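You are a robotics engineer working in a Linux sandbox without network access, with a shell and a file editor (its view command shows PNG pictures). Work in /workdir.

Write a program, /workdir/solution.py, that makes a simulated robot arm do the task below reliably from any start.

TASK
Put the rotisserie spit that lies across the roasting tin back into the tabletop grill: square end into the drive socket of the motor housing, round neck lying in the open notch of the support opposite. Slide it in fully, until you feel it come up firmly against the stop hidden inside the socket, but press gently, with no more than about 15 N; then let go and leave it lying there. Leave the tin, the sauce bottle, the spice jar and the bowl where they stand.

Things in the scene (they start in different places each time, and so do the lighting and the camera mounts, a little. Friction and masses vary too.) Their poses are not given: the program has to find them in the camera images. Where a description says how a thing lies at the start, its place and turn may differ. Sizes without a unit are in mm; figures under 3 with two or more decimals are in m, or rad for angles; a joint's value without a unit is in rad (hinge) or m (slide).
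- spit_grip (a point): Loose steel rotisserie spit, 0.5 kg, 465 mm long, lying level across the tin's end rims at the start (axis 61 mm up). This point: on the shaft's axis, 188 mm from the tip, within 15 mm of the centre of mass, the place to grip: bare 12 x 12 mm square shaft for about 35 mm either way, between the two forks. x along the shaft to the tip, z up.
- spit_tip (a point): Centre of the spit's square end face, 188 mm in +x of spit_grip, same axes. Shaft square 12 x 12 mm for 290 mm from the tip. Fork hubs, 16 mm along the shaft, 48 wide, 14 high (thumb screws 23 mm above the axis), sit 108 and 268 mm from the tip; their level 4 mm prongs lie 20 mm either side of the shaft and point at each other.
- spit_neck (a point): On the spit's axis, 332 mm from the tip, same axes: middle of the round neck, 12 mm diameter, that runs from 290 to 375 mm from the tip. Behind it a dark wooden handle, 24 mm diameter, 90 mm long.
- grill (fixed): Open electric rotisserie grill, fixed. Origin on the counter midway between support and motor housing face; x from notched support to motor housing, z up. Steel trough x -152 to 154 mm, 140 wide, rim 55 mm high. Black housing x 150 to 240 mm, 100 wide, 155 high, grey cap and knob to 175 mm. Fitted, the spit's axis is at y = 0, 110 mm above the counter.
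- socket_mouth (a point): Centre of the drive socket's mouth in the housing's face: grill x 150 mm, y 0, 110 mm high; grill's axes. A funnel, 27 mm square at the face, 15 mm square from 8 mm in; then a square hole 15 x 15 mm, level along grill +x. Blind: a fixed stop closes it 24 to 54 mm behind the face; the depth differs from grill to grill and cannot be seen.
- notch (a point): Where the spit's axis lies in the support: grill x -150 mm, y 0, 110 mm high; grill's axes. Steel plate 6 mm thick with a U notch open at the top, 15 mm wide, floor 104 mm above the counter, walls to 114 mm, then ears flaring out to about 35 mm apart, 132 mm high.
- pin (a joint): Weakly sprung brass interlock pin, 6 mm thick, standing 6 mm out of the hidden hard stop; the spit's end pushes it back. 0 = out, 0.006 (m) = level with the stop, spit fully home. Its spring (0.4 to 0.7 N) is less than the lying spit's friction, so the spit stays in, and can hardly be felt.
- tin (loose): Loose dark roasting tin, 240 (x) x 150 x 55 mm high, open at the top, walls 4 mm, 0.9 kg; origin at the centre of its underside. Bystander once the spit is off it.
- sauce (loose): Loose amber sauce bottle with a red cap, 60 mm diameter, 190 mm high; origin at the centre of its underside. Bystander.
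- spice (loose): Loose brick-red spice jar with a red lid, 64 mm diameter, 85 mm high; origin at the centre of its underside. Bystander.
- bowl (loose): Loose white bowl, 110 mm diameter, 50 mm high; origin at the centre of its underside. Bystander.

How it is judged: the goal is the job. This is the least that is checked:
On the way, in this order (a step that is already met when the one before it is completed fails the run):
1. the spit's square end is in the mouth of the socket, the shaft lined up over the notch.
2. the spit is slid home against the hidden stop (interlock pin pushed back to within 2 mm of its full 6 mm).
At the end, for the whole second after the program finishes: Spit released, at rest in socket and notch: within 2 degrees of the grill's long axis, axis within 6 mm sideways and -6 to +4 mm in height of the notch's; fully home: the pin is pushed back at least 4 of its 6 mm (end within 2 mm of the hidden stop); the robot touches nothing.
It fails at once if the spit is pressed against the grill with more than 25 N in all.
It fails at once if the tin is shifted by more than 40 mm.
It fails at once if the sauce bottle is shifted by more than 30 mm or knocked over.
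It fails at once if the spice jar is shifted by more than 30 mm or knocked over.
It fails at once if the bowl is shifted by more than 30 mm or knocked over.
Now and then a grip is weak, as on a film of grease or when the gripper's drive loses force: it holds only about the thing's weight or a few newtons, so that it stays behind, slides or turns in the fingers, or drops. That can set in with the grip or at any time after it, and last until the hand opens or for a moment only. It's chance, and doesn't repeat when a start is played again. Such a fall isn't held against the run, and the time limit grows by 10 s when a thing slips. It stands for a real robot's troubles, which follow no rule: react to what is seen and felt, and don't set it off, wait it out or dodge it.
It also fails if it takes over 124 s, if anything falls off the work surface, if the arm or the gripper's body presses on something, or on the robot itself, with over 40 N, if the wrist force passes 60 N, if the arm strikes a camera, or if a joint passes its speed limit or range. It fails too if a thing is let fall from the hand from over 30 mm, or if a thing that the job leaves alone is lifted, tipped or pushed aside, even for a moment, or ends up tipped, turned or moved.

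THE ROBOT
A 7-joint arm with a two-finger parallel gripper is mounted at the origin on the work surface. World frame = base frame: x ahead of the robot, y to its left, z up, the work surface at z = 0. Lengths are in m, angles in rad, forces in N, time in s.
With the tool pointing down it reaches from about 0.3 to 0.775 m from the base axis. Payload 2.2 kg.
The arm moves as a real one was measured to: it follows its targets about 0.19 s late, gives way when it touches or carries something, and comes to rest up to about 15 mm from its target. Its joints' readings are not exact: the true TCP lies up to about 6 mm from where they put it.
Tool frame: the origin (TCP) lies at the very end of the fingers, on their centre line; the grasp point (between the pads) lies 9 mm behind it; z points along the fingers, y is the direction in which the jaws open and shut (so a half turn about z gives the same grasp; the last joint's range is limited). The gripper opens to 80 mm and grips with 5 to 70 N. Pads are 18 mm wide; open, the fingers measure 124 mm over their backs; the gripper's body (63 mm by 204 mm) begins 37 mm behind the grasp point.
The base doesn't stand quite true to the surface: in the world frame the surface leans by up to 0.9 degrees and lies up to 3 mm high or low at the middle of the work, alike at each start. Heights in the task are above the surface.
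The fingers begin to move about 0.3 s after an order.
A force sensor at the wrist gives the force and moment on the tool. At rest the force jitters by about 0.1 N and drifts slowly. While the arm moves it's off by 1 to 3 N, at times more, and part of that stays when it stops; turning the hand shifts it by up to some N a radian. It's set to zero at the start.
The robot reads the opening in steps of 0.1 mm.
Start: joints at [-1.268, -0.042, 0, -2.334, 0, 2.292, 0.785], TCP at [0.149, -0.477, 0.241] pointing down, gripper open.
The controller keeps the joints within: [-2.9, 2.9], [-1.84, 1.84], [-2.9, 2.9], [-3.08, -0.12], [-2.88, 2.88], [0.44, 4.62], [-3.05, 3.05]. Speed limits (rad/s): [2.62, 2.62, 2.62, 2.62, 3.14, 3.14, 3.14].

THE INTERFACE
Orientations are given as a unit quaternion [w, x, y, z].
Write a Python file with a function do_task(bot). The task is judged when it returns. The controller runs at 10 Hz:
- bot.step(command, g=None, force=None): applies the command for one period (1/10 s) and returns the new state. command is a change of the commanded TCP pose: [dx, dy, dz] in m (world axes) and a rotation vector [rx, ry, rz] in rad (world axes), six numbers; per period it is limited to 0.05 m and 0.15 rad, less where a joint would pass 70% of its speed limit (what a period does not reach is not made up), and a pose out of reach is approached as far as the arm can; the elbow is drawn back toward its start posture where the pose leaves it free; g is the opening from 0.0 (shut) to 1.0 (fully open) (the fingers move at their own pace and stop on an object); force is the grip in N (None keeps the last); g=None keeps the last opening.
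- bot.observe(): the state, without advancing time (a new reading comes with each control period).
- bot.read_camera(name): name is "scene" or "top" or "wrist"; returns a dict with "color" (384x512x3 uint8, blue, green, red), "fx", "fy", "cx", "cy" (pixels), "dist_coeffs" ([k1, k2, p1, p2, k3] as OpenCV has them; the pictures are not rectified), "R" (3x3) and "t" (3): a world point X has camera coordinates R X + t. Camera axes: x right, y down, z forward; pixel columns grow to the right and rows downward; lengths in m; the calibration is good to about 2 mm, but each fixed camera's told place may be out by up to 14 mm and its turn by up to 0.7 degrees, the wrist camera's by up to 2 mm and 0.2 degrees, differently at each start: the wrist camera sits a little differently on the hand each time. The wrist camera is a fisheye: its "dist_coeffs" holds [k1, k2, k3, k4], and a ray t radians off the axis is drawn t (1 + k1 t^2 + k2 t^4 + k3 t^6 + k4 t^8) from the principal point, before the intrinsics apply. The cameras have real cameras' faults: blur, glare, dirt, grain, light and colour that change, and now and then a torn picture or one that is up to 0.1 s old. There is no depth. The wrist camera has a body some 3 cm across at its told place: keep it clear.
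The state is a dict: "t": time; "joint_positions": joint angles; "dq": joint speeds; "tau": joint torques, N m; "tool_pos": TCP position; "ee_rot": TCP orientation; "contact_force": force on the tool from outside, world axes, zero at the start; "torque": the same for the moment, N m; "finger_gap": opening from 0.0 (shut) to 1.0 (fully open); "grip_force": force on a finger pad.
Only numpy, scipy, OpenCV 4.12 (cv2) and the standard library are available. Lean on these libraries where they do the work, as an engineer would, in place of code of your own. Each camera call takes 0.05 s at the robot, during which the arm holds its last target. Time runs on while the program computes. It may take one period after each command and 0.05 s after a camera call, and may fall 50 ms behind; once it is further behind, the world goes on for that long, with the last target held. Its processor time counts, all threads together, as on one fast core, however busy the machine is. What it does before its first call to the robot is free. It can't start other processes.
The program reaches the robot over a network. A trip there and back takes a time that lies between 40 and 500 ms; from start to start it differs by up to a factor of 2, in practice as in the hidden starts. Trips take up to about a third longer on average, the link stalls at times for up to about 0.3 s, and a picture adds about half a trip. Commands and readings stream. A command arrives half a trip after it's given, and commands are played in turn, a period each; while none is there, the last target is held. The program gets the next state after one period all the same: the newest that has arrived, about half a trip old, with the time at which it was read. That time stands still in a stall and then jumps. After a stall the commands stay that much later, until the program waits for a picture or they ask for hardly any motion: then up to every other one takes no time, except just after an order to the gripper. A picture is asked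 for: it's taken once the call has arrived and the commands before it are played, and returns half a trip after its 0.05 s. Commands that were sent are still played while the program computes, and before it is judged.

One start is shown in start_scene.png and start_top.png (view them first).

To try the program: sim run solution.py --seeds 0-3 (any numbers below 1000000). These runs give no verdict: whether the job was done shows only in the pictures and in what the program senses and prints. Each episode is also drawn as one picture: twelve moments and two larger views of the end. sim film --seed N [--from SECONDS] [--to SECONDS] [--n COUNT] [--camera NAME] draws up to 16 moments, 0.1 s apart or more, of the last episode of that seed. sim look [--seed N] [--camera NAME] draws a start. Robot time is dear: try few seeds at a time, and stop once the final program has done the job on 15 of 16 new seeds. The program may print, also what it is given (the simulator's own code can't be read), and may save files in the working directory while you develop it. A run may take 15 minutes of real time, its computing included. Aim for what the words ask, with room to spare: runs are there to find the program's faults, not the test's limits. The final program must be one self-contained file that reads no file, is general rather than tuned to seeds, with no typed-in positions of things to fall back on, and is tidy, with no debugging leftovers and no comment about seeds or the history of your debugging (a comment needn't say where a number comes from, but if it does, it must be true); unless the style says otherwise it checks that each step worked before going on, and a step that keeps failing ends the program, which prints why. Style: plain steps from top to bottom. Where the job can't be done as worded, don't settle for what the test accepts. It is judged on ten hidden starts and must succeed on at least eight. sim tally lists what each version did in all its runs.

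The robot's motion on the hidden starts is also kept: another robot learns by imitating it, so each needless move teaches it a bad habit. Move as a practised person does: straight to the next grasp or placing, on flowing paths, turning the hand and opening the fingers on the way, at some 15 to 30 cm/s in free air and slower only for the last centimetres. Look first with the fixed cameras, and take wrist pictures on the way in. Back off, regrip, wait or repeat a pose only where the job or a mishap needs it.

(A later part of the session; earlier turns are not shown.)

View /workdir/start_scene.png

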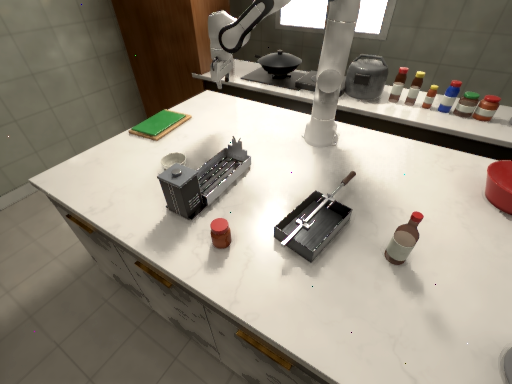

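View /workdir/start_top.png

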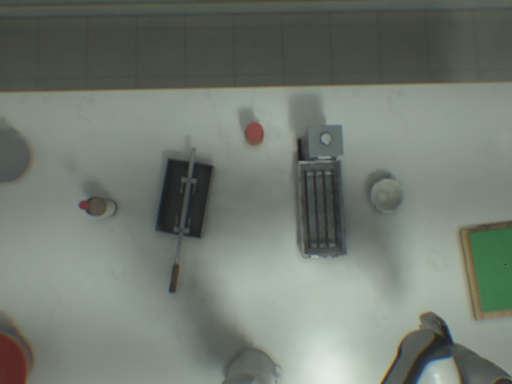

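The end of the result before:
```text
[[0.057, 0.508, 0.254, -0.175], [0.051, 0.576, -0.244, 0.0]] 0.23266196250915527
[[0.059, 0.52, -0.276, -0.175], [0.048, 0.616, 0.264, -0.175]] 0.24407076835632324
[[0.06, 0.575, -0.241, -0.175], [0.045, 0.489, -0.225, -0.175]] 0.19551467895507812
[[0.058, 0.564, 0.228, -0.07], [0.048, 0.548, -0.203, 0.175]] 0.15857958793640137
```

```bash
cd /workdir; cat dev/c0.py > dev/e1.py; cat >> dev/e1.py <<'E'
import pickle,time
def do_task(bot):
    log=[];pics=[]
    def pic(n,tag):
        c=bot.read_camera(n); c['tag']=tag; c['name']=n; c['s']=bot.observe(); pics.append(c); return c
    s=bot.observe()
    cp=s['tool_pos'].copy(); cR=Rot.from_quat(s['ee_rot'],scalar_first=True)
    top=pic('top','start'); pic('scene','start')
    tin,gr=rects(top,[(.24,.15),(.42,.14)])
    def step(p,R,g=None,f=None):
        nonlocal cp,cR
        s=bot.step(np.r_[p-cp,(R*cR.inv()).as_rotvec()],g,f); cp,cR=p,R
        log.append((cp.copy(),cR.as_quat(),s)); return s
    def go(p,yaw,v=.2,g=None,hold=10,pitch=0):
        p=np.array(p);R=Rot.from_euler('z',yaw)*Rot.from_euler('y',-pitch)*Rot.from_euler('x',np.pi)
        p0,R0=cp,cR; rv=(R*R0.inv()).as_rotvec()
        n=int(max(np.linalg.norm(p-p0)/v,np.linalg.norm(rv)/.7)*15)+3
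        for i in range(1,n+1):
            u=i/n;u=u*u*(3-2*u); step(p0+u*(p-p0),Rot.from_rotvec(rv*u)*R0,g)
        for i in range(hold): s=step(p,R)
        print(round(s['t'],1),'err',np.round((s['tool_pos']-p)*1e3,1),np.round(np.degrees((Rot.from_quat(s['ee_rot'],scalar_first=True)*R.inv()).as_rotvec()),2),np.round(s['contact_force'],1))
    def at(o,x,y,z): return [o[1]+x*np.cos(o[3])-y*np.sin(o[3]),o[2]+x*np.sin(o[3])+y*np.cos(o[3]),z]
    go(at(tin,-.03,0,.24),tin[3],g=.6);pic('wrist','tin240')
    go(at(tin,-.03,0,.16),tin[3]);pic('wrist','tin160')
    go(at(tin,-.03,0,.11),tin[3]);pic('wrist','tin110')
    go(at(tin,-.03,0,.24),tin[3])
    go(at(gr,.08,0,.26),gr[3]);pic('wrist','g260')
    go(at(gr,-.06,0,.26),gr[3]);pic('wrist','g260b')
    go(at(gr,-.11,0,.16),gr[3]);pic('wrist','g160')
    go(at(gr,-.09,0,.11),gr[3]);pic('wrist','g110');pic('scene','g110');pic('top','g110')
    go(at(gr,-.11,0,.19),gr[3],pitch=.7);pic('wrist','gp')
    go(at(gr,-.2,0,.21),gr[3]);pic('wrist','gb')
    go(at(gr,-.05,0,.23),gr[3]+1.57);pic('wrist','gs')
    pickle.dump(dict(log=log,pics=pics,tin=tin,gr=gr),open(f'data/e1_{time.time_ns()}.pkl','wb'))
E
sim run dev/e1.py --seeds 3-4
cat > dev/mont.py <<'E'
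import cv2,numpy as np
def mont(I,fn,cols=3,sc=1):
    I=[cv2.resize(i,None,fx=sc,fy=sc,interpolation=cv2.INTER_CUBIC) for i in I]
    I+=[I[0]*0]*(-len(I)%cols)
    cv2.imwrite(fn,np.vstack([np.hstack(I[i:i+cols]) for i in range(0,len(I),cols)]))
E
python3 -c "
import sys;sys.path.insert(0,'dev')
from mont import *
import pickle,glob
for f,o in zip(sorted(glob.glob('data/e1*')),('m.png','m2.png')):
    d=pickle.load(open(f,'rb')); mont([p['color'] for p in d['pics'][2:]],o)"
```

View /workdir/m.png

View /workdir/m2.png

```text
seed 3: ran (44.11 s, 0.1 s of it while the program computed)
  peaks (forces smoothed over 0.04 s; joint_speed as a share of its limit): {'wrist_N': 0.81, 'joint_speed': 0.62}
  printed:
    8.3 err [-3.2 -3.8 -2.3] [ 0.59 -0.5   0.19] [-0.4 -0.5 -0.5]
    10.7 err [-3.1 -3.8 -2.2] [-0.22  1.21  0.29] [-0.2 -0.1 -0.7]
    12.9 err [-4.  -4.7 -1.7] [-0.38  1.08  0.29] [-0.3  0.2 -0.5]
    15.7 err [ 1.5 -3.7 -5.2] [-0.58 -0.9  -0.15] [-0.2 -0.1 -0.4]
    21.0 err [-2.9  1.1 -2.1] [-0.58 -0.56 -0.63] [-0.3  0.  -0.4]
    23.9 err [ 2.4  0.6 -3.5] [ 0.84  0.85 -0.86] [-0.3  0.2 -0.1]
    26.6 err [-1.1  1.8  0.1] [ 0.59  0.72 -0.87] [-0.3 -0.  -0.5]
    28.9 err [-5.4  2.5  0.3] [ 0.4  0.6 -0. ] [-0.2  0.3 -0.4]
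    33.5 err [-0.3 -3.3 -6.2] [-0.19  1.23 -0.33] [-0.  -0.4 -0.3]
    36.9 err [-0.1 -0.5 -5.7] [ 0.15 -0.92  0.27] [-0.5 -0.  -0.2]
    42.1 err [-2.6  2.5 -1.7] [ 0.36 -0.97 -0.98] [-0.8 -0.6  0.1]
seed 4: ran (43.65 s, 0.15 s of it while the program computed)
  peaks (forces smoothed over 0.04 s; joint_speed as a share of its limit): {'wrist_N': 0.97, 'joint_speed': 0.42}
  printed:
    5.5 err [-2.6  2.3 -1.8] [-0.09 -0.99 -0.95] [ 1.1 -0.1 -0. ]
    8.2 err [-2.3  1.9 -1.6] [ 0.91  0.61 -0.71] [ 1.1 -0.1 -0.1]
    10.6 err [-3.6  2.1 -1.3] [ 0.69  0.7  -0.71] [ 0.5 -0.3  0.5]
    13.5 err [-0.2 -2.6 -4.7] [-1.09 -0.23 -0.47] [0.8 0.1 0.2]
    18.9 err [-2.7 -4.9 -2.4] [-0.08 -0.52  0.52] [ 0.4 -0.7  0.4]
    22.0 err [ 2.6 -3.6 -4.2] [-1.19  0.82  0.68] [ 0.8 -0.2  0.5]
    24.8 err [-1.2 -5.1 -0.5] [-0.92  0.77  0.73] [ 1.  -0.2  0.2]
    27.3 err [-5.9 -5.7 -0.1] [-1.01  0.51 -0.23] [ 0.8 -0.1  0.3]
    32.3 err [ 2.   0.8 -6.5] [-0.2   0.68  0.5 ] [ 0.6 -0.1 -0.4]
    35.9 err [ 0.7 -3.2 -6.8] [-0.65 -0.99 -0.43] [ 0.8 -0.3 -0.1]
    41.3 err [-2.7 -3.9 -1.6] [-0.22 -1.07 -0.72] [ 1.2  0.3 -0.3]
seed 3 drawn, picture: /workdir/pics/film_6_3.png
seed 4 drawn, picture: /workdir/pics/film_6_4.png
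2 run
```

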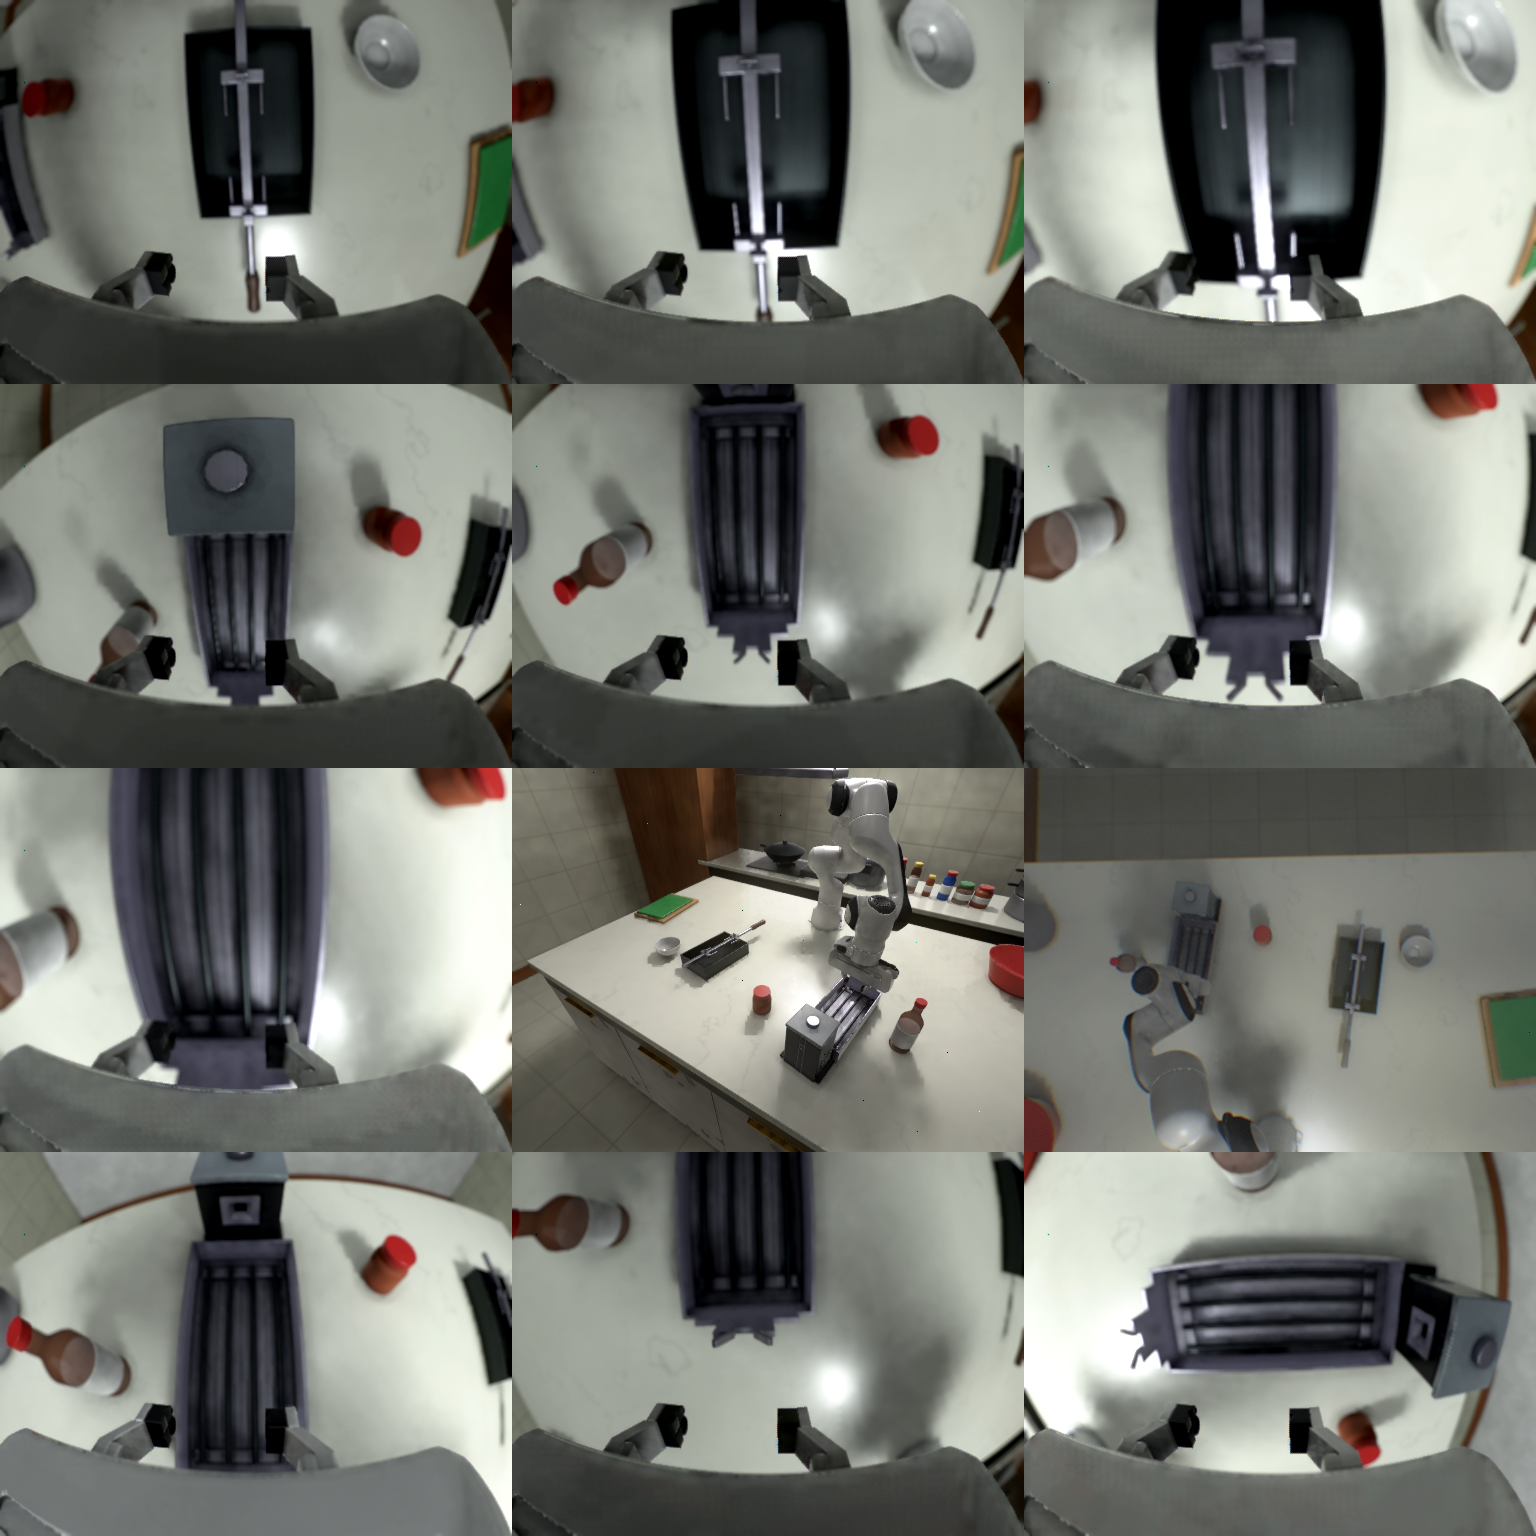

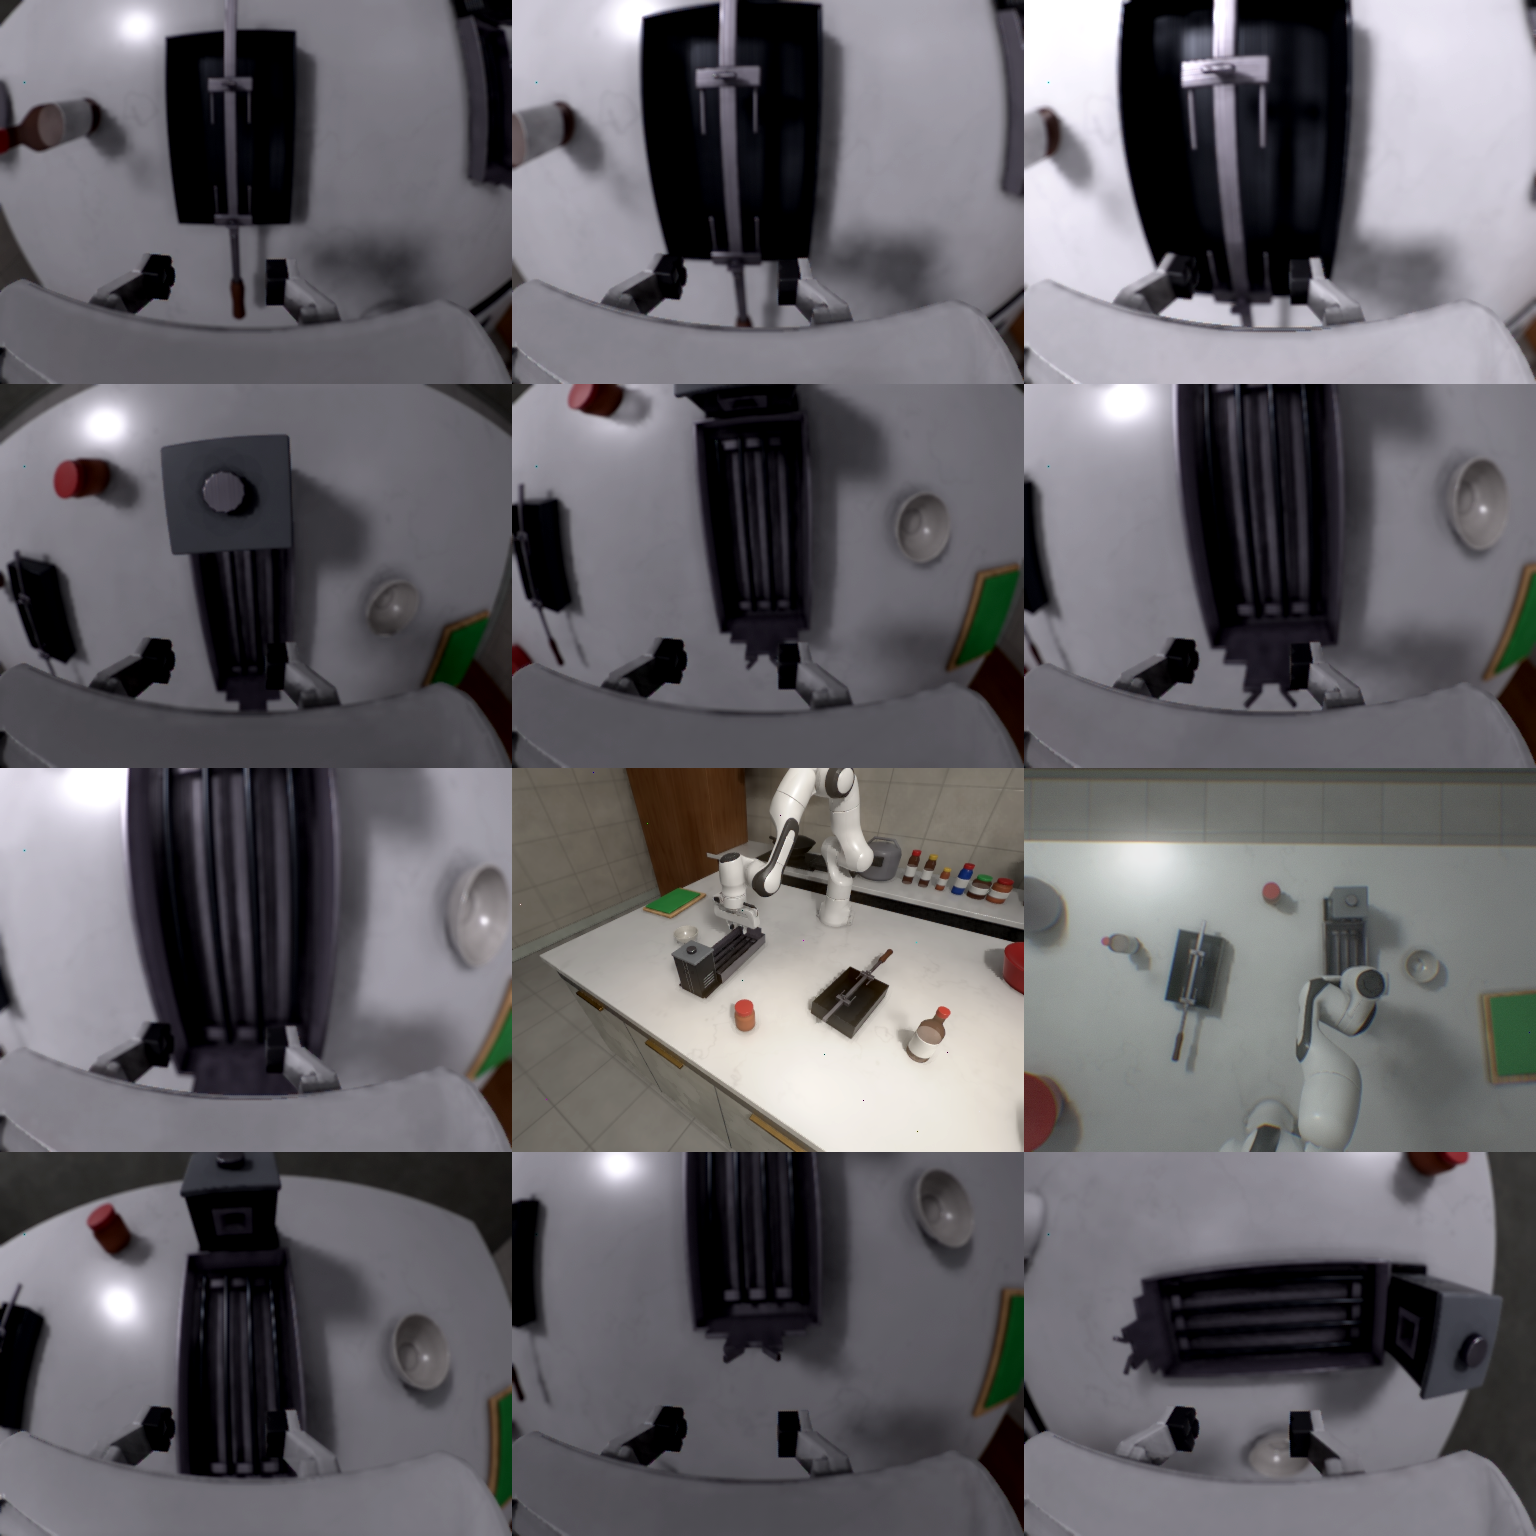

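```bash
cd /workdir; cat > dev/kin.py <<'E'
import numpy as np
from scipy.spatial.transform import Rotation as Rot
DH=[(0,.333,0),(0,0,-1),(0,.316,1),(.0825,0,1),(-.0825,.384,-1),(0,0,1),(.088,0,1)]
def fk(q):
    T=np.eye(4);Z=[];O=[]
    for (a,d,al),t in zip(DH,q):
        ca,sa=(1,0) if al==0 else (0,al);c,s=np.cos(t),np.sin(t)
        T=T@np.array([[c,-s,0,a],[s*ca,c*ca,-sa,-d*sa],[s*sa,c*sa,ca,d*ca],[0,0,0,1]])
        Z.append(T[:3,2]);O.append(T[:3,3])
    p=T[:3,3]+T[:3,2]*(.107+.1124); R=T[:3,:3]@Rot.from_euler('z',-np.pi/4).as_matrix()
    Z=np.array(Z);O=np.array(O)
    return p,R,np.vstack([np.cross(Z,p-O).T,Z.T])
E
python3 - <<'E'
import sys;sys.path.insert(0,'dev')
from kin import *
import pickle,glob
np.set_printoptions(precision=1,suppress=True,linewidth=200)
d=pickle.load(open(sorted(glob.glob('data/e1*'))[1],'rb'))
for i,(cp,cq,s) in enumerate(d['log'][:230]):
    p,R,J=fk(s['joint_positions'])
    Rm=Rot.from_quat(s['ee_rot'],scalar_first=True)
    if i==0: print((p-s['tool_pos'])*1e3,np.degrees((Rm*Rot.from_matrix(R).inv()).as_rotvec()))
    e=np.r_[s['tool_pos']-cp,(Rm*Rot.from_quat(cq).inv()).as_rotvec()]
    if i%2==0 and i>44: print(round(s['t'],2),cp*1e3,e[:3]*1e3,np.degrees(e[3:]),'qe mrad',np.linalg.pinv(J)@e*1e3,'dq',s['dq']*100,s['contact_force'])
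E
```

```text
[-0.   0.  -0.2] [-0.  0. -0.]
5.72 [425.7 141.3 240.1] [-47.6 -89.8   1.7] [-0.2  0.2 -7.1] qe mrad [ -56.6 -190.  -145.7 -167.5   12.7  -39.1 -104. ] dq [27.5 31.2  7.5 26.2 -8.6  5.2 22. ] [-1.6  0.2  2.1]
5.93 [437.1 166.8 240.1] [-44.8 -83.7   1.8] [-0.1  0.2 -6.5] qe mrad [ -37.4 -194.1 -130.9 -174.9   42.4  -32.4 -101.2] dq [ 25.   33.3   4.8  28.3 -15.7   4.   22.5] [-0.2  1.5  0.5]
6.11 [447.4 189.7 240. ] [-43.6 -81.6   1.8] [-0.2  0.3 -6.3] qe mrad [ -29.7 -199.3 -120.6 -183.5   63.2  -25.1 -101.8] dq [ 23.9  33.4   2.6  29.6 -18.1   2.6  21. ] [ 0.2 -0.7  0.9]
6.35 [456.5 209.9 240. ] [-37.8 -69.5   1.8] [-0.2  0.3 -5.2] qe mrad [ -23.2 -181.1  -92.1 -171.4   76.6  -13.4  -91. ] dq [ 22.5  32.5   0.1  30.  -19.3  -0.   18.6] [-0.7  1.7 -1.2]
6.53 [464.2 227.  240. ] [-35.1 -63.6   1.6] [-0.3  0.3 -4.7] qe mrad [ -23.4 -172.4  -75.3 -167.9   83.3   -3.8  -84.7] dq [ 20.4  30.9  -0.1  29.1 -18.4   0.2  16.7] [-1.6  0.  -0.5]
6.73 [470.4 240.9 240. ] [-30.9 -53.7   1.2] [-0.2  0.2 -3.9] qe mrad [ -22.8 -154.   -54.7 -155.6   82.3    7.7  -72.8] dq [ 18.9  28.2  -1.1  27.3 -16.3  -0.1  14. ] [ 0.3  0.6 -0.1]
6.94 [474.9 251.1 240. ] [-25.6 -42.6   0.7] [-0.  -0.  -2.9] qe mrad [ -22.2 -128.6  -36.4 -136.3   73.    18.5  -59.1] dq [ 21.5  24.4  -8.2  24.3 -13.5  -0.1   9.2] [-0.3  0.4 -0.6]
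7.12 [477.8 257.5 240. ] [-20.5 -33.6   0.1] [ 0.2 -0.2 -2.2] qe mrad [ -20.9 -104.1  -24.5 -116.3   61.1   26.   -48.5] dq [ 20.7  21.1 -10.2  21.2 -10.6   0.2   6.4] [ 0.7  0.  -1.9]
7.32 [478.8 259.6 240. ] [-14.5 -22.5  -0.6] [ 0.4 -0.4 -1.3] qe mrad [-16.3 -73.5 -13.8 -88.3  45.4  30.3 -37.1] dq [ 19.3  16.4 -11.2  17.4  -7.3   0.1   3.9] [-0.8 -0.3 -0.4]
7.53 [478.8 259.6 240. ] [ -8.6 -11.4  -1.4] [ 0.7 -0.5 -0.4] qe mrad [ -9.8 -42.6  -5.5 -57.9  29.9  31.9 -27.4] dq [ 17.   11.3 -12.1  12.   -3.8  -0.2   1.6] [ 1.1 -0.5 -0.6]
7.72 [478.8 259.6 240. ] [-5.4 -5.6 -1.9] [ 0.7 -0.5  0.1] qe mrad [ -6.1 -25.4  -1.9 -39.9  22.   30.1 -23.2] dq [ 14.8   5.9 -12.3   7.2  -1.   -1.6   0. ] [-0.3 -0.7 -0.3]
7.94 [478.8 259.6 240. ] [-3.8 -3.5 -2.2] [ 0.8 -0.4  0.2] qe mrad [ -4.7 -17.5  -0.9 -31.3  18.   27.9 -20.7] dq [ 12.2   1.1 -12.3   1.7  -0.   -0.5   0. ] [-0.5 -0.2 -0.2]
8.11 [478.8 259.6 240. ] [-3.5 -3.7 -2.2] [ 0.7 -0.5  0.2] qe mrad [ -4.6 -16.6  -1.2 -30.2  15.6  27.3 -18.9] dq [ 11.3   0.2 -11.4   0.2  -0.1  -0.3  -0. ] [-0.3 -0.4 -0.1]
8.34 [478.8 259.6 240. ] [-3.2 -3.8 -2.3] [ 0.6 -0.5  0.2] qe mrad [ -4.3 -15.8  -1.4 -29.7  12.5  27.2 -16.7] dq [ 10.2   0.1 -10.4   0.1  -0.   -0.1  -0. ] [-0.4 -0.5 -0.5]
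9.12 [478.8 259.6 227.5] [-3.  -3.9  9.9] [ 0.4 -0.6  0.2] qe mrad [ -4.  -33.6  -1.  -16.9  12.6  -3.3 -16.6] dq [ 0.1 -0.1 -0.3  0.1  0.1 -0.1  0.2] [-0.3 -0.2 -0.6]
9.32 [478.8 259.6 200. ] [-2.9 -4.  37.4] [ 0.4 -0.6  0.2] qe mrad [ -5.7 -75.5   0.1   9.7  27.  -70.5 -26.7] dq [-0.3 -0.   0.1  0.  -0.   0.  -0.1] [-0.6 -0.1 -0.4]
9.53 [478.8 259.6 172.5] [-3.1 -4.3 63.7] [ 0.3 -0.5  0.2] qe mrad [  -7.3 -115.2    1.2   35.8   40.1 -137.5  -35.9] dq [ 5.9  4.4 -6.1 -0.2 -0.1 -0.2 -0.1] [-0.6 -0.2  0.9]
9.73 [478.8 259.6 160. ] [-4.4 -4.4 63.7] [0.1 0.5 0.2] qe mrad [  -8.5 -114.4    3.1   40.5   43.3 -159.2  -37.7] dq [ 8.6 19.8 -8.6 -3.2 -0.9 17.2 -0. ] [-0.1 -0.9  0.9]
9.93 [478.8 259.6 160. ] [-3.8 -4.2 35.8] [0.1 0.9 0.2] qe mrad [ -9.5 -71.1   4.7  16.   34.5 -99.3 -33. ] dq [ 8.3 29.  -9.6 -7.7 -5.8 33.3  3.5] [-1.3 -1.2  0.6]
10.13 [478.8 259.6 160. ] [-3.8 -4.2  8.3] [0.  1.3 0.2] qe mrad [ -9.2 -21.4   3.8   0.6  22.4 -40.9 -25.8] dq [ 7.7 20.8 -8.2 -1.7 -2.5 19.7  1.7] [-1.   0.2 -0.8]
10.33 [478.8 259.6 160. ] [-3.5 -3.9 -1.9] [-0.   1.4  0.2] qe mrad [ -8.4   0.2   2.7  -0.2  17.1 -21.5 -22.4] dq [ 6.2  1.2 -6.1 -0.1 -0.2  1.6  0.2] [-0.5 -0.4 -0.9]
10.53 [478.8 259.6 160. ] [-3.2 -3.7 -2. ] [-0.1  1.3  0.3] qe mrad [ -7.2   0.6   2.1  -0.2  13.6 -19.7 -20. ] dq [ 5.7 -0.  -5.7  0.   0.1  0.9 -0.1] [-0.7  0.1 -0.3]
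10.73 [478.8 259.6 160. ] [-3.1 -3.8 -2.2] [-0.2  1.2  0.3] qe mrad [ -6.2   1.    1.4  -0.2  10.1 -19.2 -17.6] dq [ 5.1  0.1 -5.1  0.1 -0.1  0.2  0.1] [-0.2 -0.1 -0.7]
11.51 [478.8 259.6 147. ] [-2.8 -4.2 10.4] [-0.5  1.1  0.3] qe mrad [ -5.2 -23.7   1.3   4.5   7.4 -48.4 -15.6] dq [ 0.1 -0.1 -0.1 -0.1 -0.1 -0.1 -0.4] [-0.5 -0.1 -0.6]
11.71 [478.8 259.6 123. ] [-2.8 -4.3 34.5] [-0.5  1.1  0.3] qe mrad [  -7.7  -70.8    4.8   13.1   17.6 -103.7  -22.6] dq [-0.1 -0.1  0.2 -0.   0.  -0.  -0.1] [-0.6  0.2 -0.3]
11.9 [478.8 259.6 110. ] [-2.3 -4.3 47.1] [-0.5  0.9  0.3] qe mrad [  -8.9  -95.6    6.2   17.1   21.7 -129.9  -25.5] dq [ 3.6  2.6 -3.8 -1.6  0.1  7.3  0.1] [ 0.  -0.   0.3]
12.11 [478.8 259.6 110. ] [-2.7 -4.2 33.7] [-0.3  0.8  0.3] qe mrad [ -8.9 -74.4   5.9   3.7  18.1 -91.7 -22.9] dq [ 5.  21.2 -5.6 -5.   0.  26.   0.1] [-0.3 -0.2  1. ]
12.3 [478.8 259.6 110. ] [-3.8 -4.4 11.1] [-0.2  1.   0.3] qe mrad [ -9.2 -30.5   5.1  -4.7  13.9 -43.2 -20. ] dq [ 4.4 22.4 -4.9 -0.3 -0.  20.1 -0. ] [-1.5  0.1  0.4]
12.51 [478.8 259.6 110. ] [-4.4 -4.8 -1.5] [-0.3  1.2  0.2] qe mrad [ -8.7  -3.8   3.6  -5.3  10.1 -19.8 -17.5] dq [ 3.   2.9 -3.2 -0.1  0.   2.7 -0. ] [-0.6  0.1 -0.9]
12.71 [478.8 259.6 110. ] [-4.1 -4.7 -1.7] [-0.3  1.1  0.3] qe mrad [ -7.5  -3.1   2.7  -5.2   7.6 -17.9 -15.7] dq [ 2.7 -0.2 -2.6  0.  -0.   0.4  0.1] [-0.3  0.1 -0.6]
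12.91 [478.8 259.6 110. ] [-4.  -4.7 -1.7] [-0.4  1.1  0.3] qe mrad [ -6.5  -3.    1.8  -5.2   5.2 -17.5 -14. ] dq [ 2.4  0.1 -2.4 -0.2 -0.   0.4 -0.1] [-0.3  0.2 -0.5]
13.68 [478.8 259.6 119.6] [ -3.8  -5.1 -11.5] [-0.6  1.   0.3] qe mrad [-2.8 18.6 -2.2 -4.9 -3.7  3.8 -7.8] dq [-0.   0.1 -0.1 -0.   0.1  0.1 -0. ] [-0.3  0.  -0.4]
13.88 [478.8 259.6 143.7] [ -3.8  -5.1 -35.5] [-0.6  1.   0.3] qe mrad [ -0.2  72.   -6.2  -4.1 -10.8  56.2  -2.8] dq [-0.   0.  -0.1  0.   0.1 -0.   0.1] [-0.4  0.2 -0.6]
14.08 [478.8 259.6 175. ] [ -3.5  -5.1 -66.6] [-0.6  0.9  0.3] qe mrad [  3.4 141.3 -11.3  -2.5 -20.3 124.4   4. ] dq [ 0.9 -0.6 -1.   1.5 -0.   0.2  0. ] [-1.2  0.3 -0.6]
14.28 [478.8 259.6 206.3] [  0.3  -3.3 -89.5] [-0.3  0.1  0.3] qe mrad [  6.4 193.2 -15.6  -3.7 -30.  192.6  11. ] dq [  1.1 -15.2  -0.9   1.4  -0.1  -7.6  -0.1] [ 0.4  0.5 -1.1]
14.48 [478.8 259.6 230.4] [  3.1  -2.6 -89. ] [-0.3 -0.4  0.3] qe mrad [  6.2 184.6 -15.2 -16.3 -36.2 204.   16.2] dq [  1.1 -31.1  -0.4   5.5   1.3 -34.6  -0.1] [ 0.2  0.4 -1.9]
14.69 [478.8 259.6 240. ] [  4.   -2.5 -62.7] [-0.4 -0.6  0.2] qe mrad [  3.2 118.9  -9.8 -28.  -32.1 152.9  16.5] dq [  1.7 -33.   -0.9   7.1   2.3 -38.7   0. ] [-0.9 -0.5 -1.1]
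14.88 [478.8 259.6 240. ] [  3.3  -2.7 -32.2] [-0.5 -0.8  0. ] qe mrad [  1.3  54.   -5.7 -25.1 -26.2  87.2  14.9] dq [  1.7 -24.5  -1.2   7.6   1.8 -31.2  -0.1] [-1.4 -0.5  0.8]
15.08 [478.8 259.6 240. ] [  2.4  -3.2 -11. ] [-0.5 -0.9 -0.1] qe mrad [  0.4  13.7  -3.8 -16.6 -22.8  40.2  14. ] dq [  1.5 -12.1  -1.4   3.5   1.1 -14.7  -0.1] [-0.9 -1.   0.4]
15.29 [478.8 259.6 240. ] [ 1.7 -3.5 -5.1] [-0.5 -1.  -0.1] qe mrad [  0.2   2.4  -3.3 -14.4 -21.9  26.8  13.9] dq [ 1.3  0.4 -1.5 -0.1  0.1 -0.7 -0.2] [-0.4 -0.2  0. ]
15.48 [478.8 259.6 240. ] [ 1.5 -3.7 -5.2] [-0.6 -0.9 -0.1] qe mrad [  0.2   2.4  -3.4 -14.4 -22.1  25.7  14.1] dq [ 1.3  0.  -1.2 -0.   0.1 -0.2 -0.1] [-0.2 -0.1 -0.5]
15.69 [478.8 259.6 240. ] [ 1.5 -3.7 -5.2] [-0.6 -0.9 -0.1] qe mrad [  0.2   2.4  -3.4 -14.3 -22.2  25.5  14.3] dq [ 1.3 -0.1 -1.1 -0.   0.1  0.  -0.1] [-0.2 -0.1 -0.4]
15.9 [479.9 256.5 240.1] [ 0.4 -0.5 -5.3] [-0.6 -0.9 -0.2] qe mrad [  3.7   4.   -0.7 -12.6 -22.7  25.2  22. ] dq [ 1.  -0.1 -1.2  0.   0.2  0.1 -0.2] [-0.4 -0.1 -0.4]
16.09 [483.1 247.4 240.5] [-2.8  8.6 -5.7] [-0.6 -0.9 -0.4] qe mrad [ 13.5   8.7   7.1  -7.4 -24.1  24.4  43.8] dq [ 1.1  0.1 -1.1 -0.1  0.  -0.1  0. ] [-0.2 -0.2 -0.5]
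16.29 [488.2 233.  241.1] [-7.7 22.5 -6.3] [-0.6 -0.9 -0.7] qe mrad [ 28.7  16.1  19.    0.7 -26.4  23.   78.3] dq [ 0.2  0.  -1.7 -0.  -0.1 -0.2  0. ] [-0.4 -0.1  0.1]
16.49 [494.9 213.8 241.8] [-12.6  38.1  -7.1] [-0.6 -0.9 -1.2] qe mrad [ 45.6  25.   32.2  10.3 -29.2  21.1 118.5] dq [-0.1 -0.  -6.2  0.3 -0.1 -0.3 -6.8] [-0.7  0.  -0.8]
16.66 [503.1 190.6 242.7] [-17.5  54.5  -8.1] [-0.7 -0.9 -1.5] qe mrad [ 63.2  34.   46.2  19.6 -32.2  19.3 157.2] dq [ -0.   -0.  -10.3   0.2   0.4  -0.4 -12.9] [-0.6  0.1  0. ]
16.89 [512.5 163.9 243.8] [-19.7  65.7  -9.3] [-0.8 -0.8 -1.7] qe mrad [ 74.9  39.   55.7  23.6 -33.5  18.8 181.9] dq [ -7.6  -0.   -9.6   0.    0.7  -0.8 -20.8] [-1.1  1.3 -1.5]
17.07 [522.9 134.2 245. ] [-22.3  77.1  -9.8] [-0.9 -0.8 -1.9] qe mrad [ 86.9  38.9  65.7  22.2 -34.4  19.1 209. ] dq [-12.5  -1.5  -9.7   0.    0.8  -1.2 -26.3] [-0.4  1.2  0.2]
17.29 [534.1 102.3 246.2] [-23.4  82.3  -9.6] [-1.  -0.8 -2.1] qe mrad [ 92.5  29.1  70.9   9.8 -34.8  21.7 223. ] dq [-15.3  -1.4 -10.8  -0.2   0.8  -1.2 -30.8] [ 0.6 -0.3 -1.6]
17.46 [545.9  68.8 247.6] [-27.6  92.7 -10.1] [-1.  -0.8 -2.3] qe mrad [103.9  16.6  80.6  -7.6 -36.6  26.8 249.5] dq [-17.1  -0.7 -11.   -0.    1.1  -0.4 -33.6] [-0.5 -0.7 -1.5]
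17.69 [558.1  34.1 249. ] [-29.8  91.2 -10.9] [-1.  -0.7 -2.4] qe mrad [103.3  -7.9  79.7 -42.  -38.9  37.8 249.9] dq [-19.5  -0.1 -11.3   0.4   1.3  -0.1 -36.9] [ 1.3 -0.5  1.2]
17.89 [570.5  -1.  250.3] [-33.9  93.2 -10.2] [-1.  -0.8 -2.5] qe mrad [105.8 -37.1  81.  -78.4 -43.2  47.7 257.4] dq [-21.4   0.1 -10.9   5.3   1.9  -3.6 -38.9] [-1.7  0.6 -0.8]
18.09 [582.8 -35.9 251.7] [-37.7  94.   -6.4] [-0.9 -1.  -2.5] qe mrad [ 106.4  -73.1   80.  -114.9  -48.8   53.5  260.2] dq [-22.5   2.7  -9.7  10.1   2.8  -5.6 -40.2] [-2.3  0.4  0.5]
18.29 [594.8 -70.1 253.1] [-39.7  93.7  -4.2] [-0.9 -1.  -2.5] qe mrad [ 106.8 -101.6   74.6 -146.4  -54.9   60.7  257.5] dq [-23.8  11.8  -8.4  17.6   3.7  -5.6 -40.2] [0.4 1.8 0.4]
18.49 [ 606.3 -102.9  254.4] [-39.7  91.9  -4.3] [-0.9 -1.  -2.5] qe mrad [ 107.4 -118.9   65.  -171.6  -60.    69.9  249.1] dq [-24.7  17.4  -6.3  23.7   4.7  -7.  -39.1] [0.7 0.6 1.2]
18.7 [ 617.2 -133.7  255.6] [-38.2  87.   -4.4] [-1.  -0.9 -2.4] qe mrad [ 105.5 -130.5   52.  -190.4  -62.5   78.2  231.4] dq [-25.4  19.5  -3.8  28.5   5.1  -9.1 -37.5] [-1.6  1.8 -1.9]
18.88 [ 627.1 -162.   256.7] [-37.6  84.6  -4.2] [-1.  -0.9 -2.3] qe mrad [ 106.1 -141.5   42.3 -208.3  -63.8   85.8  219. ] dq [-25.6  21.5  -1.8  31.1   4.9 -10.6 -35.2] [-0.4  0.7 -1.2]
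19.08 [ 636.  -187.   257.7] [-35.4  77.7  -3.8] [-1.1 -0.8 -2.2] qe mrad [ 101.4 -145.3   30.3 -217.2  -61.3   90.9  195.3] dq [-24.9  22.4  -0.2  33.6   4.5 -11.5 -31.7] [-0.3 -0.2 -1. ]
19.29 [ 643.4 -208.3  258.6] [-32.   67.5  -3.3] [-1.2 -0.7 -2. ] qe mrad [  92.5 -141.6   18.5 -215.9  -56.4   92.8  165.9] dq [-22.6  23.4  -0.   35.2   3.7 -12.6 -27.7] [ 0.5 -0.4 -0.8]
19.49 [ 649.4 -225.2  259.3] [-28.5  56.3  -3. ] [-1.3 -0.6 -1.8] qe mrad [  82.1 -132.8    8.6 -206.9  -51.6   91.5  137.9] dq [-19.9  23.1   0.1  35.6   3.3 -13.2 -23.6] [ 0.7 -0.7 -0.7]
19.69 [ 653.5 -237.   259.7] [-24.3  43.3  -2.6] [-1.4 -0.5 -1.6] qe mrad [  68.8 -116.9    0.2 -186.3  -46.5   85.4  109.3] dq [-17.8  22.1   1.5  34.    1.9 -12.8 -19. ] [0.3 0.4 0.4]
19.88 [ 655.7 -243.2  260. ] [-19.3  30.1  -2.3] [-1.5 -0.4 -1.3] qe mrad [  53.2  -94.3   -5.1 -154.4  -39.6   74.7   81.4] dq [-17.2  19.4   5.1  30.7   0.5 -11.7 -13.9] [-0.8  0.5 -0.3]
20.09 [ 656. -244.  260.] [-13.   14.8  -2. ] [-1.5 -0.3 -1. ] qe mrad [  33.4  -62.3   -8.6 -106.4  -30.7   57.5   51. ] dq [-14.1  15.5   5.8  24.9   0.2  -9.6  -9.5] [-0.3 -0.4 -1.2]
20.29 [ 656. -244.  260.] [-8.3  4.4 -2. ] [-1.4 -0.3 -0.8] qe mrad [ 18.9 -37.1  -9.7 -67.8 -23.   43.3  30.9] dq [-10.3  10.5   5.7  17.    0.1  -6.4  -5.2] [-0.7  0.3 -1.2]
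20.48 [ 656. -244.  260.] [-5.4 -0.  -2.1] [-1.2 -0.3 -0.7] qe mrad [ 11.4 -23.1  -9.  -46.1 -17.2  35.5  21.5] dq [-6.5  5.   5.8  8.2 -0.1 -2.8 -1.1] [-0.2 -0.4 -0.4]
20.68 [ 656. -244.  260.] [-3.7 -0.  -2.2] [-0.9 -0.4 -0.7] qe mrad [  8.7 -17.9  -6.9 -37.9 -12.   32.4  18.1] dq [-3.7  0.5  4.9  1.3  0.2 -0.7 -0. ] [-0.6 -0.4 -0.4]
20.88 [ 656. -244.  260.] [-3.1  0.9 -2.1] [-0.7 -0.5 -0.6] qe mrad [  7.4 -17.4  -4.9 -36.4  -7.9  31.6  15.8] dq [-3.5  0.   4.2  0.4  0.1 -0.1 -0.1] [-0.2  0.2 -0.3]
21.72 [ 653.6 -244.   260. ] [-0.1  1.8 -2.3] [-0.1 -0.8 -0.6] qe mrad [  2.3  -9.   -0.  -23.2   3.9  26.8   9.9] dq [-0.1 -0.   0.2  0.  -0.1  0.1 -0.1] [-0.2 -0.3  0. ]
21.91 [ 637.1 -244.   260. ] [16.5  1.8 -2.3] [-0.1 -0.8 -0.6] qe mrad [ 4.7 44.1  3.5 61.3  6.  -4.5 18.3] dq [ 0.   0.  -0.   0.   0.1  0.1  0.2] [-0.1 -0.  -0.4]
22.1 [ 609.8 -244.   260. ] [43.8  1.8 -2.3] [-0.1 -0.7 -0.6] qe mrad [  8.6 131.6   9.2 200.4   9.3 -56.2  32.2] dq [-0.6 -0.3  0.8 -0.1 -0.8  0.   0.1] [-0.3 -0.2 -0.2]
22.31 [ 577.9 -244.   260. ] [74.2 -0.1 -3.1] [-0.1 -0.6 -0.6] qe mrad [  12.4  232.9   14.3  359.8   11.7 -116.3   47.3] dq [-3.8 -1.5  1.  -6.3 -2.  -0.1  0.2] [-0.6  0.4  0.3]
22.51 [ 547.6 -244.   260. ] [90.  -2.9 -7.5] [ 0.2  0.5 -0.9] qe mrad [  14.2  294.6   16.8  447.2   14.4 -162.6   57.5] dq [ -6.2 -25.3   0.1 -40.2  -2.6   5.7  -5.1] [-0.8  0.5  0.4]
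22.7 [ 524.9 -244.   260. ] [87.9 -5.3 -6.8] [ 0.4  0.9 -1.1] qe mrad [  14.4  279.3   16.9  415.5   16.6 -154.5   55.5] dq [ -7.9 -42.4  -0.  -61.2  -2.8  17.5  -8. ] [-0.1 -0.4  1.1]
22.92 [ 516. -244.  260.] [62.6 -5.8 -4.4] [ 0.6  1.  -1.1] qe mrad [  10.8  193.5   12.6  278.2   16.3 -105.6   41.5] dq [ -8.3 -44.6  -0.2 -63.   -3.   17.8  -8.5] [-0.4  1.   1. ]
23.11 [ 516. -244.  260.] [33.6 -4.6 -3.5] [ 0.7  1.1 -1.1] qe mrad [  4.9 109.4   6.5 150.7  13.9 -63.5  25.8] dq [ -7.1 -36.8   0.2 -51.   -2.6  14.   -6.8] [-1.5  0.5 -0.7]
23.32 [ 516. -244.  260.] [11.5 -2.7 -3. ] [ 0.8  1.  -1. ] qe mrad [ -0.   47.8   1.3  62.5  11.4 -36.6  14.2] dq [ -3.6 -20.7  -0.1 -27.8  -1.3   8.   -3.5] [ 0.8 -0.5  0.1]
23.52 [ 516. -244.  260.] [ 3.1 -0.8 -2.7] [ 0.8  0.9 -1. ] qe mrad [ -1.2  22.8  -0.3  28.1  10.2 -25.7  10.8] dq [-1.9 -5.2  2.4 -7.3 -0.4  2.9 -0. ] [-0.3 -0.2 -0.4]
23.73 [ 516. -244.  260.] [ 2.4  0.4 -3.3] [ 0.8  0.9 -0.9] qe mrad [ -0.4  19.8   0.4  22.2  10.  -22.2  10.3] dq [-1.9  0.   2.4 -0.5 -0.3  0.7 -0. ] [-0.   0.1 -0.4]
23.92 [ 516. -244.  260.] [ 2.4  0.6 -3.5] [ 0.8  0.9 -0.9] qe mrad [ -0.3  19.8   0.6  21.6  10.1 -21.6   9.8] dq [-2.3  0.2  2.4 -0.  -0.3  0.1 -0. ] [-0.3  0.2 -0.1]
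24.72 [ 511.6 -244.   251.3] [6.7 0.4 5.2] [ 0.9  0.8 -0.8] qe mrad [  1.2  20.4   1.7  46.5   9.8 -45.7  12.2] dq [-0.2  0.2  0.2 -0.1 -0.1  0.1 -0. ] [-0.1  0.2 -0.2]
24.89 [ 501.  -244.   229.9] [17.3  0.4 26.5] [ 0.9  0.8 -0.8] qe mrad [   5.5   21.5    4.8  107.2    8.7 -105.3   21.3] dq [ 0.1  0.   0.1 -0.1  0.2 -0.  -0.3] [-0.4  0.1 -0.4]
25.12 [ 487.6 -244.   203.2] [30.   0.3 51.6] [ 0.8  0.8 -0.8] qe mrad [  10.8   22.     8.4  177.6    7.2 -174.2   32.6] dq [-1.8  0.1  0.7 -6.8 -0.2  7.7  0.1] [ 0.2  0.6 -0.3]
25.32 [ 475.1 -244.   178.3] [36.5  0.1 64.4] [ 0.8  0.7 -0.9] qe mrad [  14.    14.1   10.1  205.4    5.2 -208.4   40.7] dq [ -3.6   0.2   0.  -25.9   0.1  26.2  -3.6] [0.4 0.2 1.6]
25.5 [ 467.2 -244.   162.3] [33.5  0.  61.1] [ 0.7  0.7 -1. ] qe mrad [  13.8   -1.4    9.2  179.8    3.3 -198.1   40.8] dq [ -5.    0.    0.  -35.4  -0.1  35.9  -5.6] [-0.4 -0.9 -0.2]
25.72 [ 466. -244.  160.] [18.1  0.6 36.2] [ 0.7  0.7 -1. ] qe mrad [   8.8  -13.5    4.9   95.8    2.3 -125.6   30.5] dq [ -5.2   4.2  -0.1 -32.5   0.1  36.5  -5.7] [-0.9 -0.6  0. ]
25.91 [ 466. -244.  160.] [ 5.9  0.9 14.3] [ 0.6  0.8 -0.9] qe mrad [  4.1  -8.2   1.2  38.5   2.4 -63.5  20.6] dq [ -3.9   6.6   0.1 -21.   -0.   27.3  -4.3] [ 0.1 -0.8  0.3]
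26.08 [ 466. -244.  160.] [-0.5  1.2  2.2] [ 0.6  0.8 -0.9] qe mrad [  1.4  -0.2  -0.6  11.9   3.  -29.8  14.9] dq [-2.8  3.1  1.3 -8.  -0.1 10.7 -1.6] [-1.5  0.8 -2.1]
26.31 [ 466. -244.  160.] [-1.4  1.5  0.1] [ 0.6  0.8 -0.9] qe mrad [  1.    1.2  -0.4   6.5   3.9 -21.9  13.4] dq [-1.4  0.1  1.6  0.1  0.2  0.5 -0.1] [ 0.1 -0.2 -0.5]
26.51 [ 466. -244.  160.] [-1.1  1.8  0.1] [ 0.6  0.7 -0.9] qe mrad [  1.2   1.2   0.1   6.5   4.7 -21.3  12.9] dq [-1.5 -0.   1.7  0.   0.1  0.1 -0. ] [-0.1  0.1 -0.2]
27.29 [ 467.1 -244.   157.2] [-2.2  1.8  2.9] [ 0.6  0.7 -0.9] qe mrad [  0.2  -6.7  -0.2   4.1   6.3 -26.8  10.7] dq [-0.3 -0.1  0.1 -0.  -0.  -0.  -0. ] [-0.2 -0.1 -0.2]
27.48 [ 473.9 -244.   140.3] [-9.   1.9 19.8] [ 0.7  0.7 -0.9] qe mrad [ -2.6 -55.4  -3.6 -10.6   2.6 -60.6   7.5] dq [ 0.   0.1  0.1 -0.2 -0.1  0.1  0.1] [-0.1 -0.1 -0.2]
```

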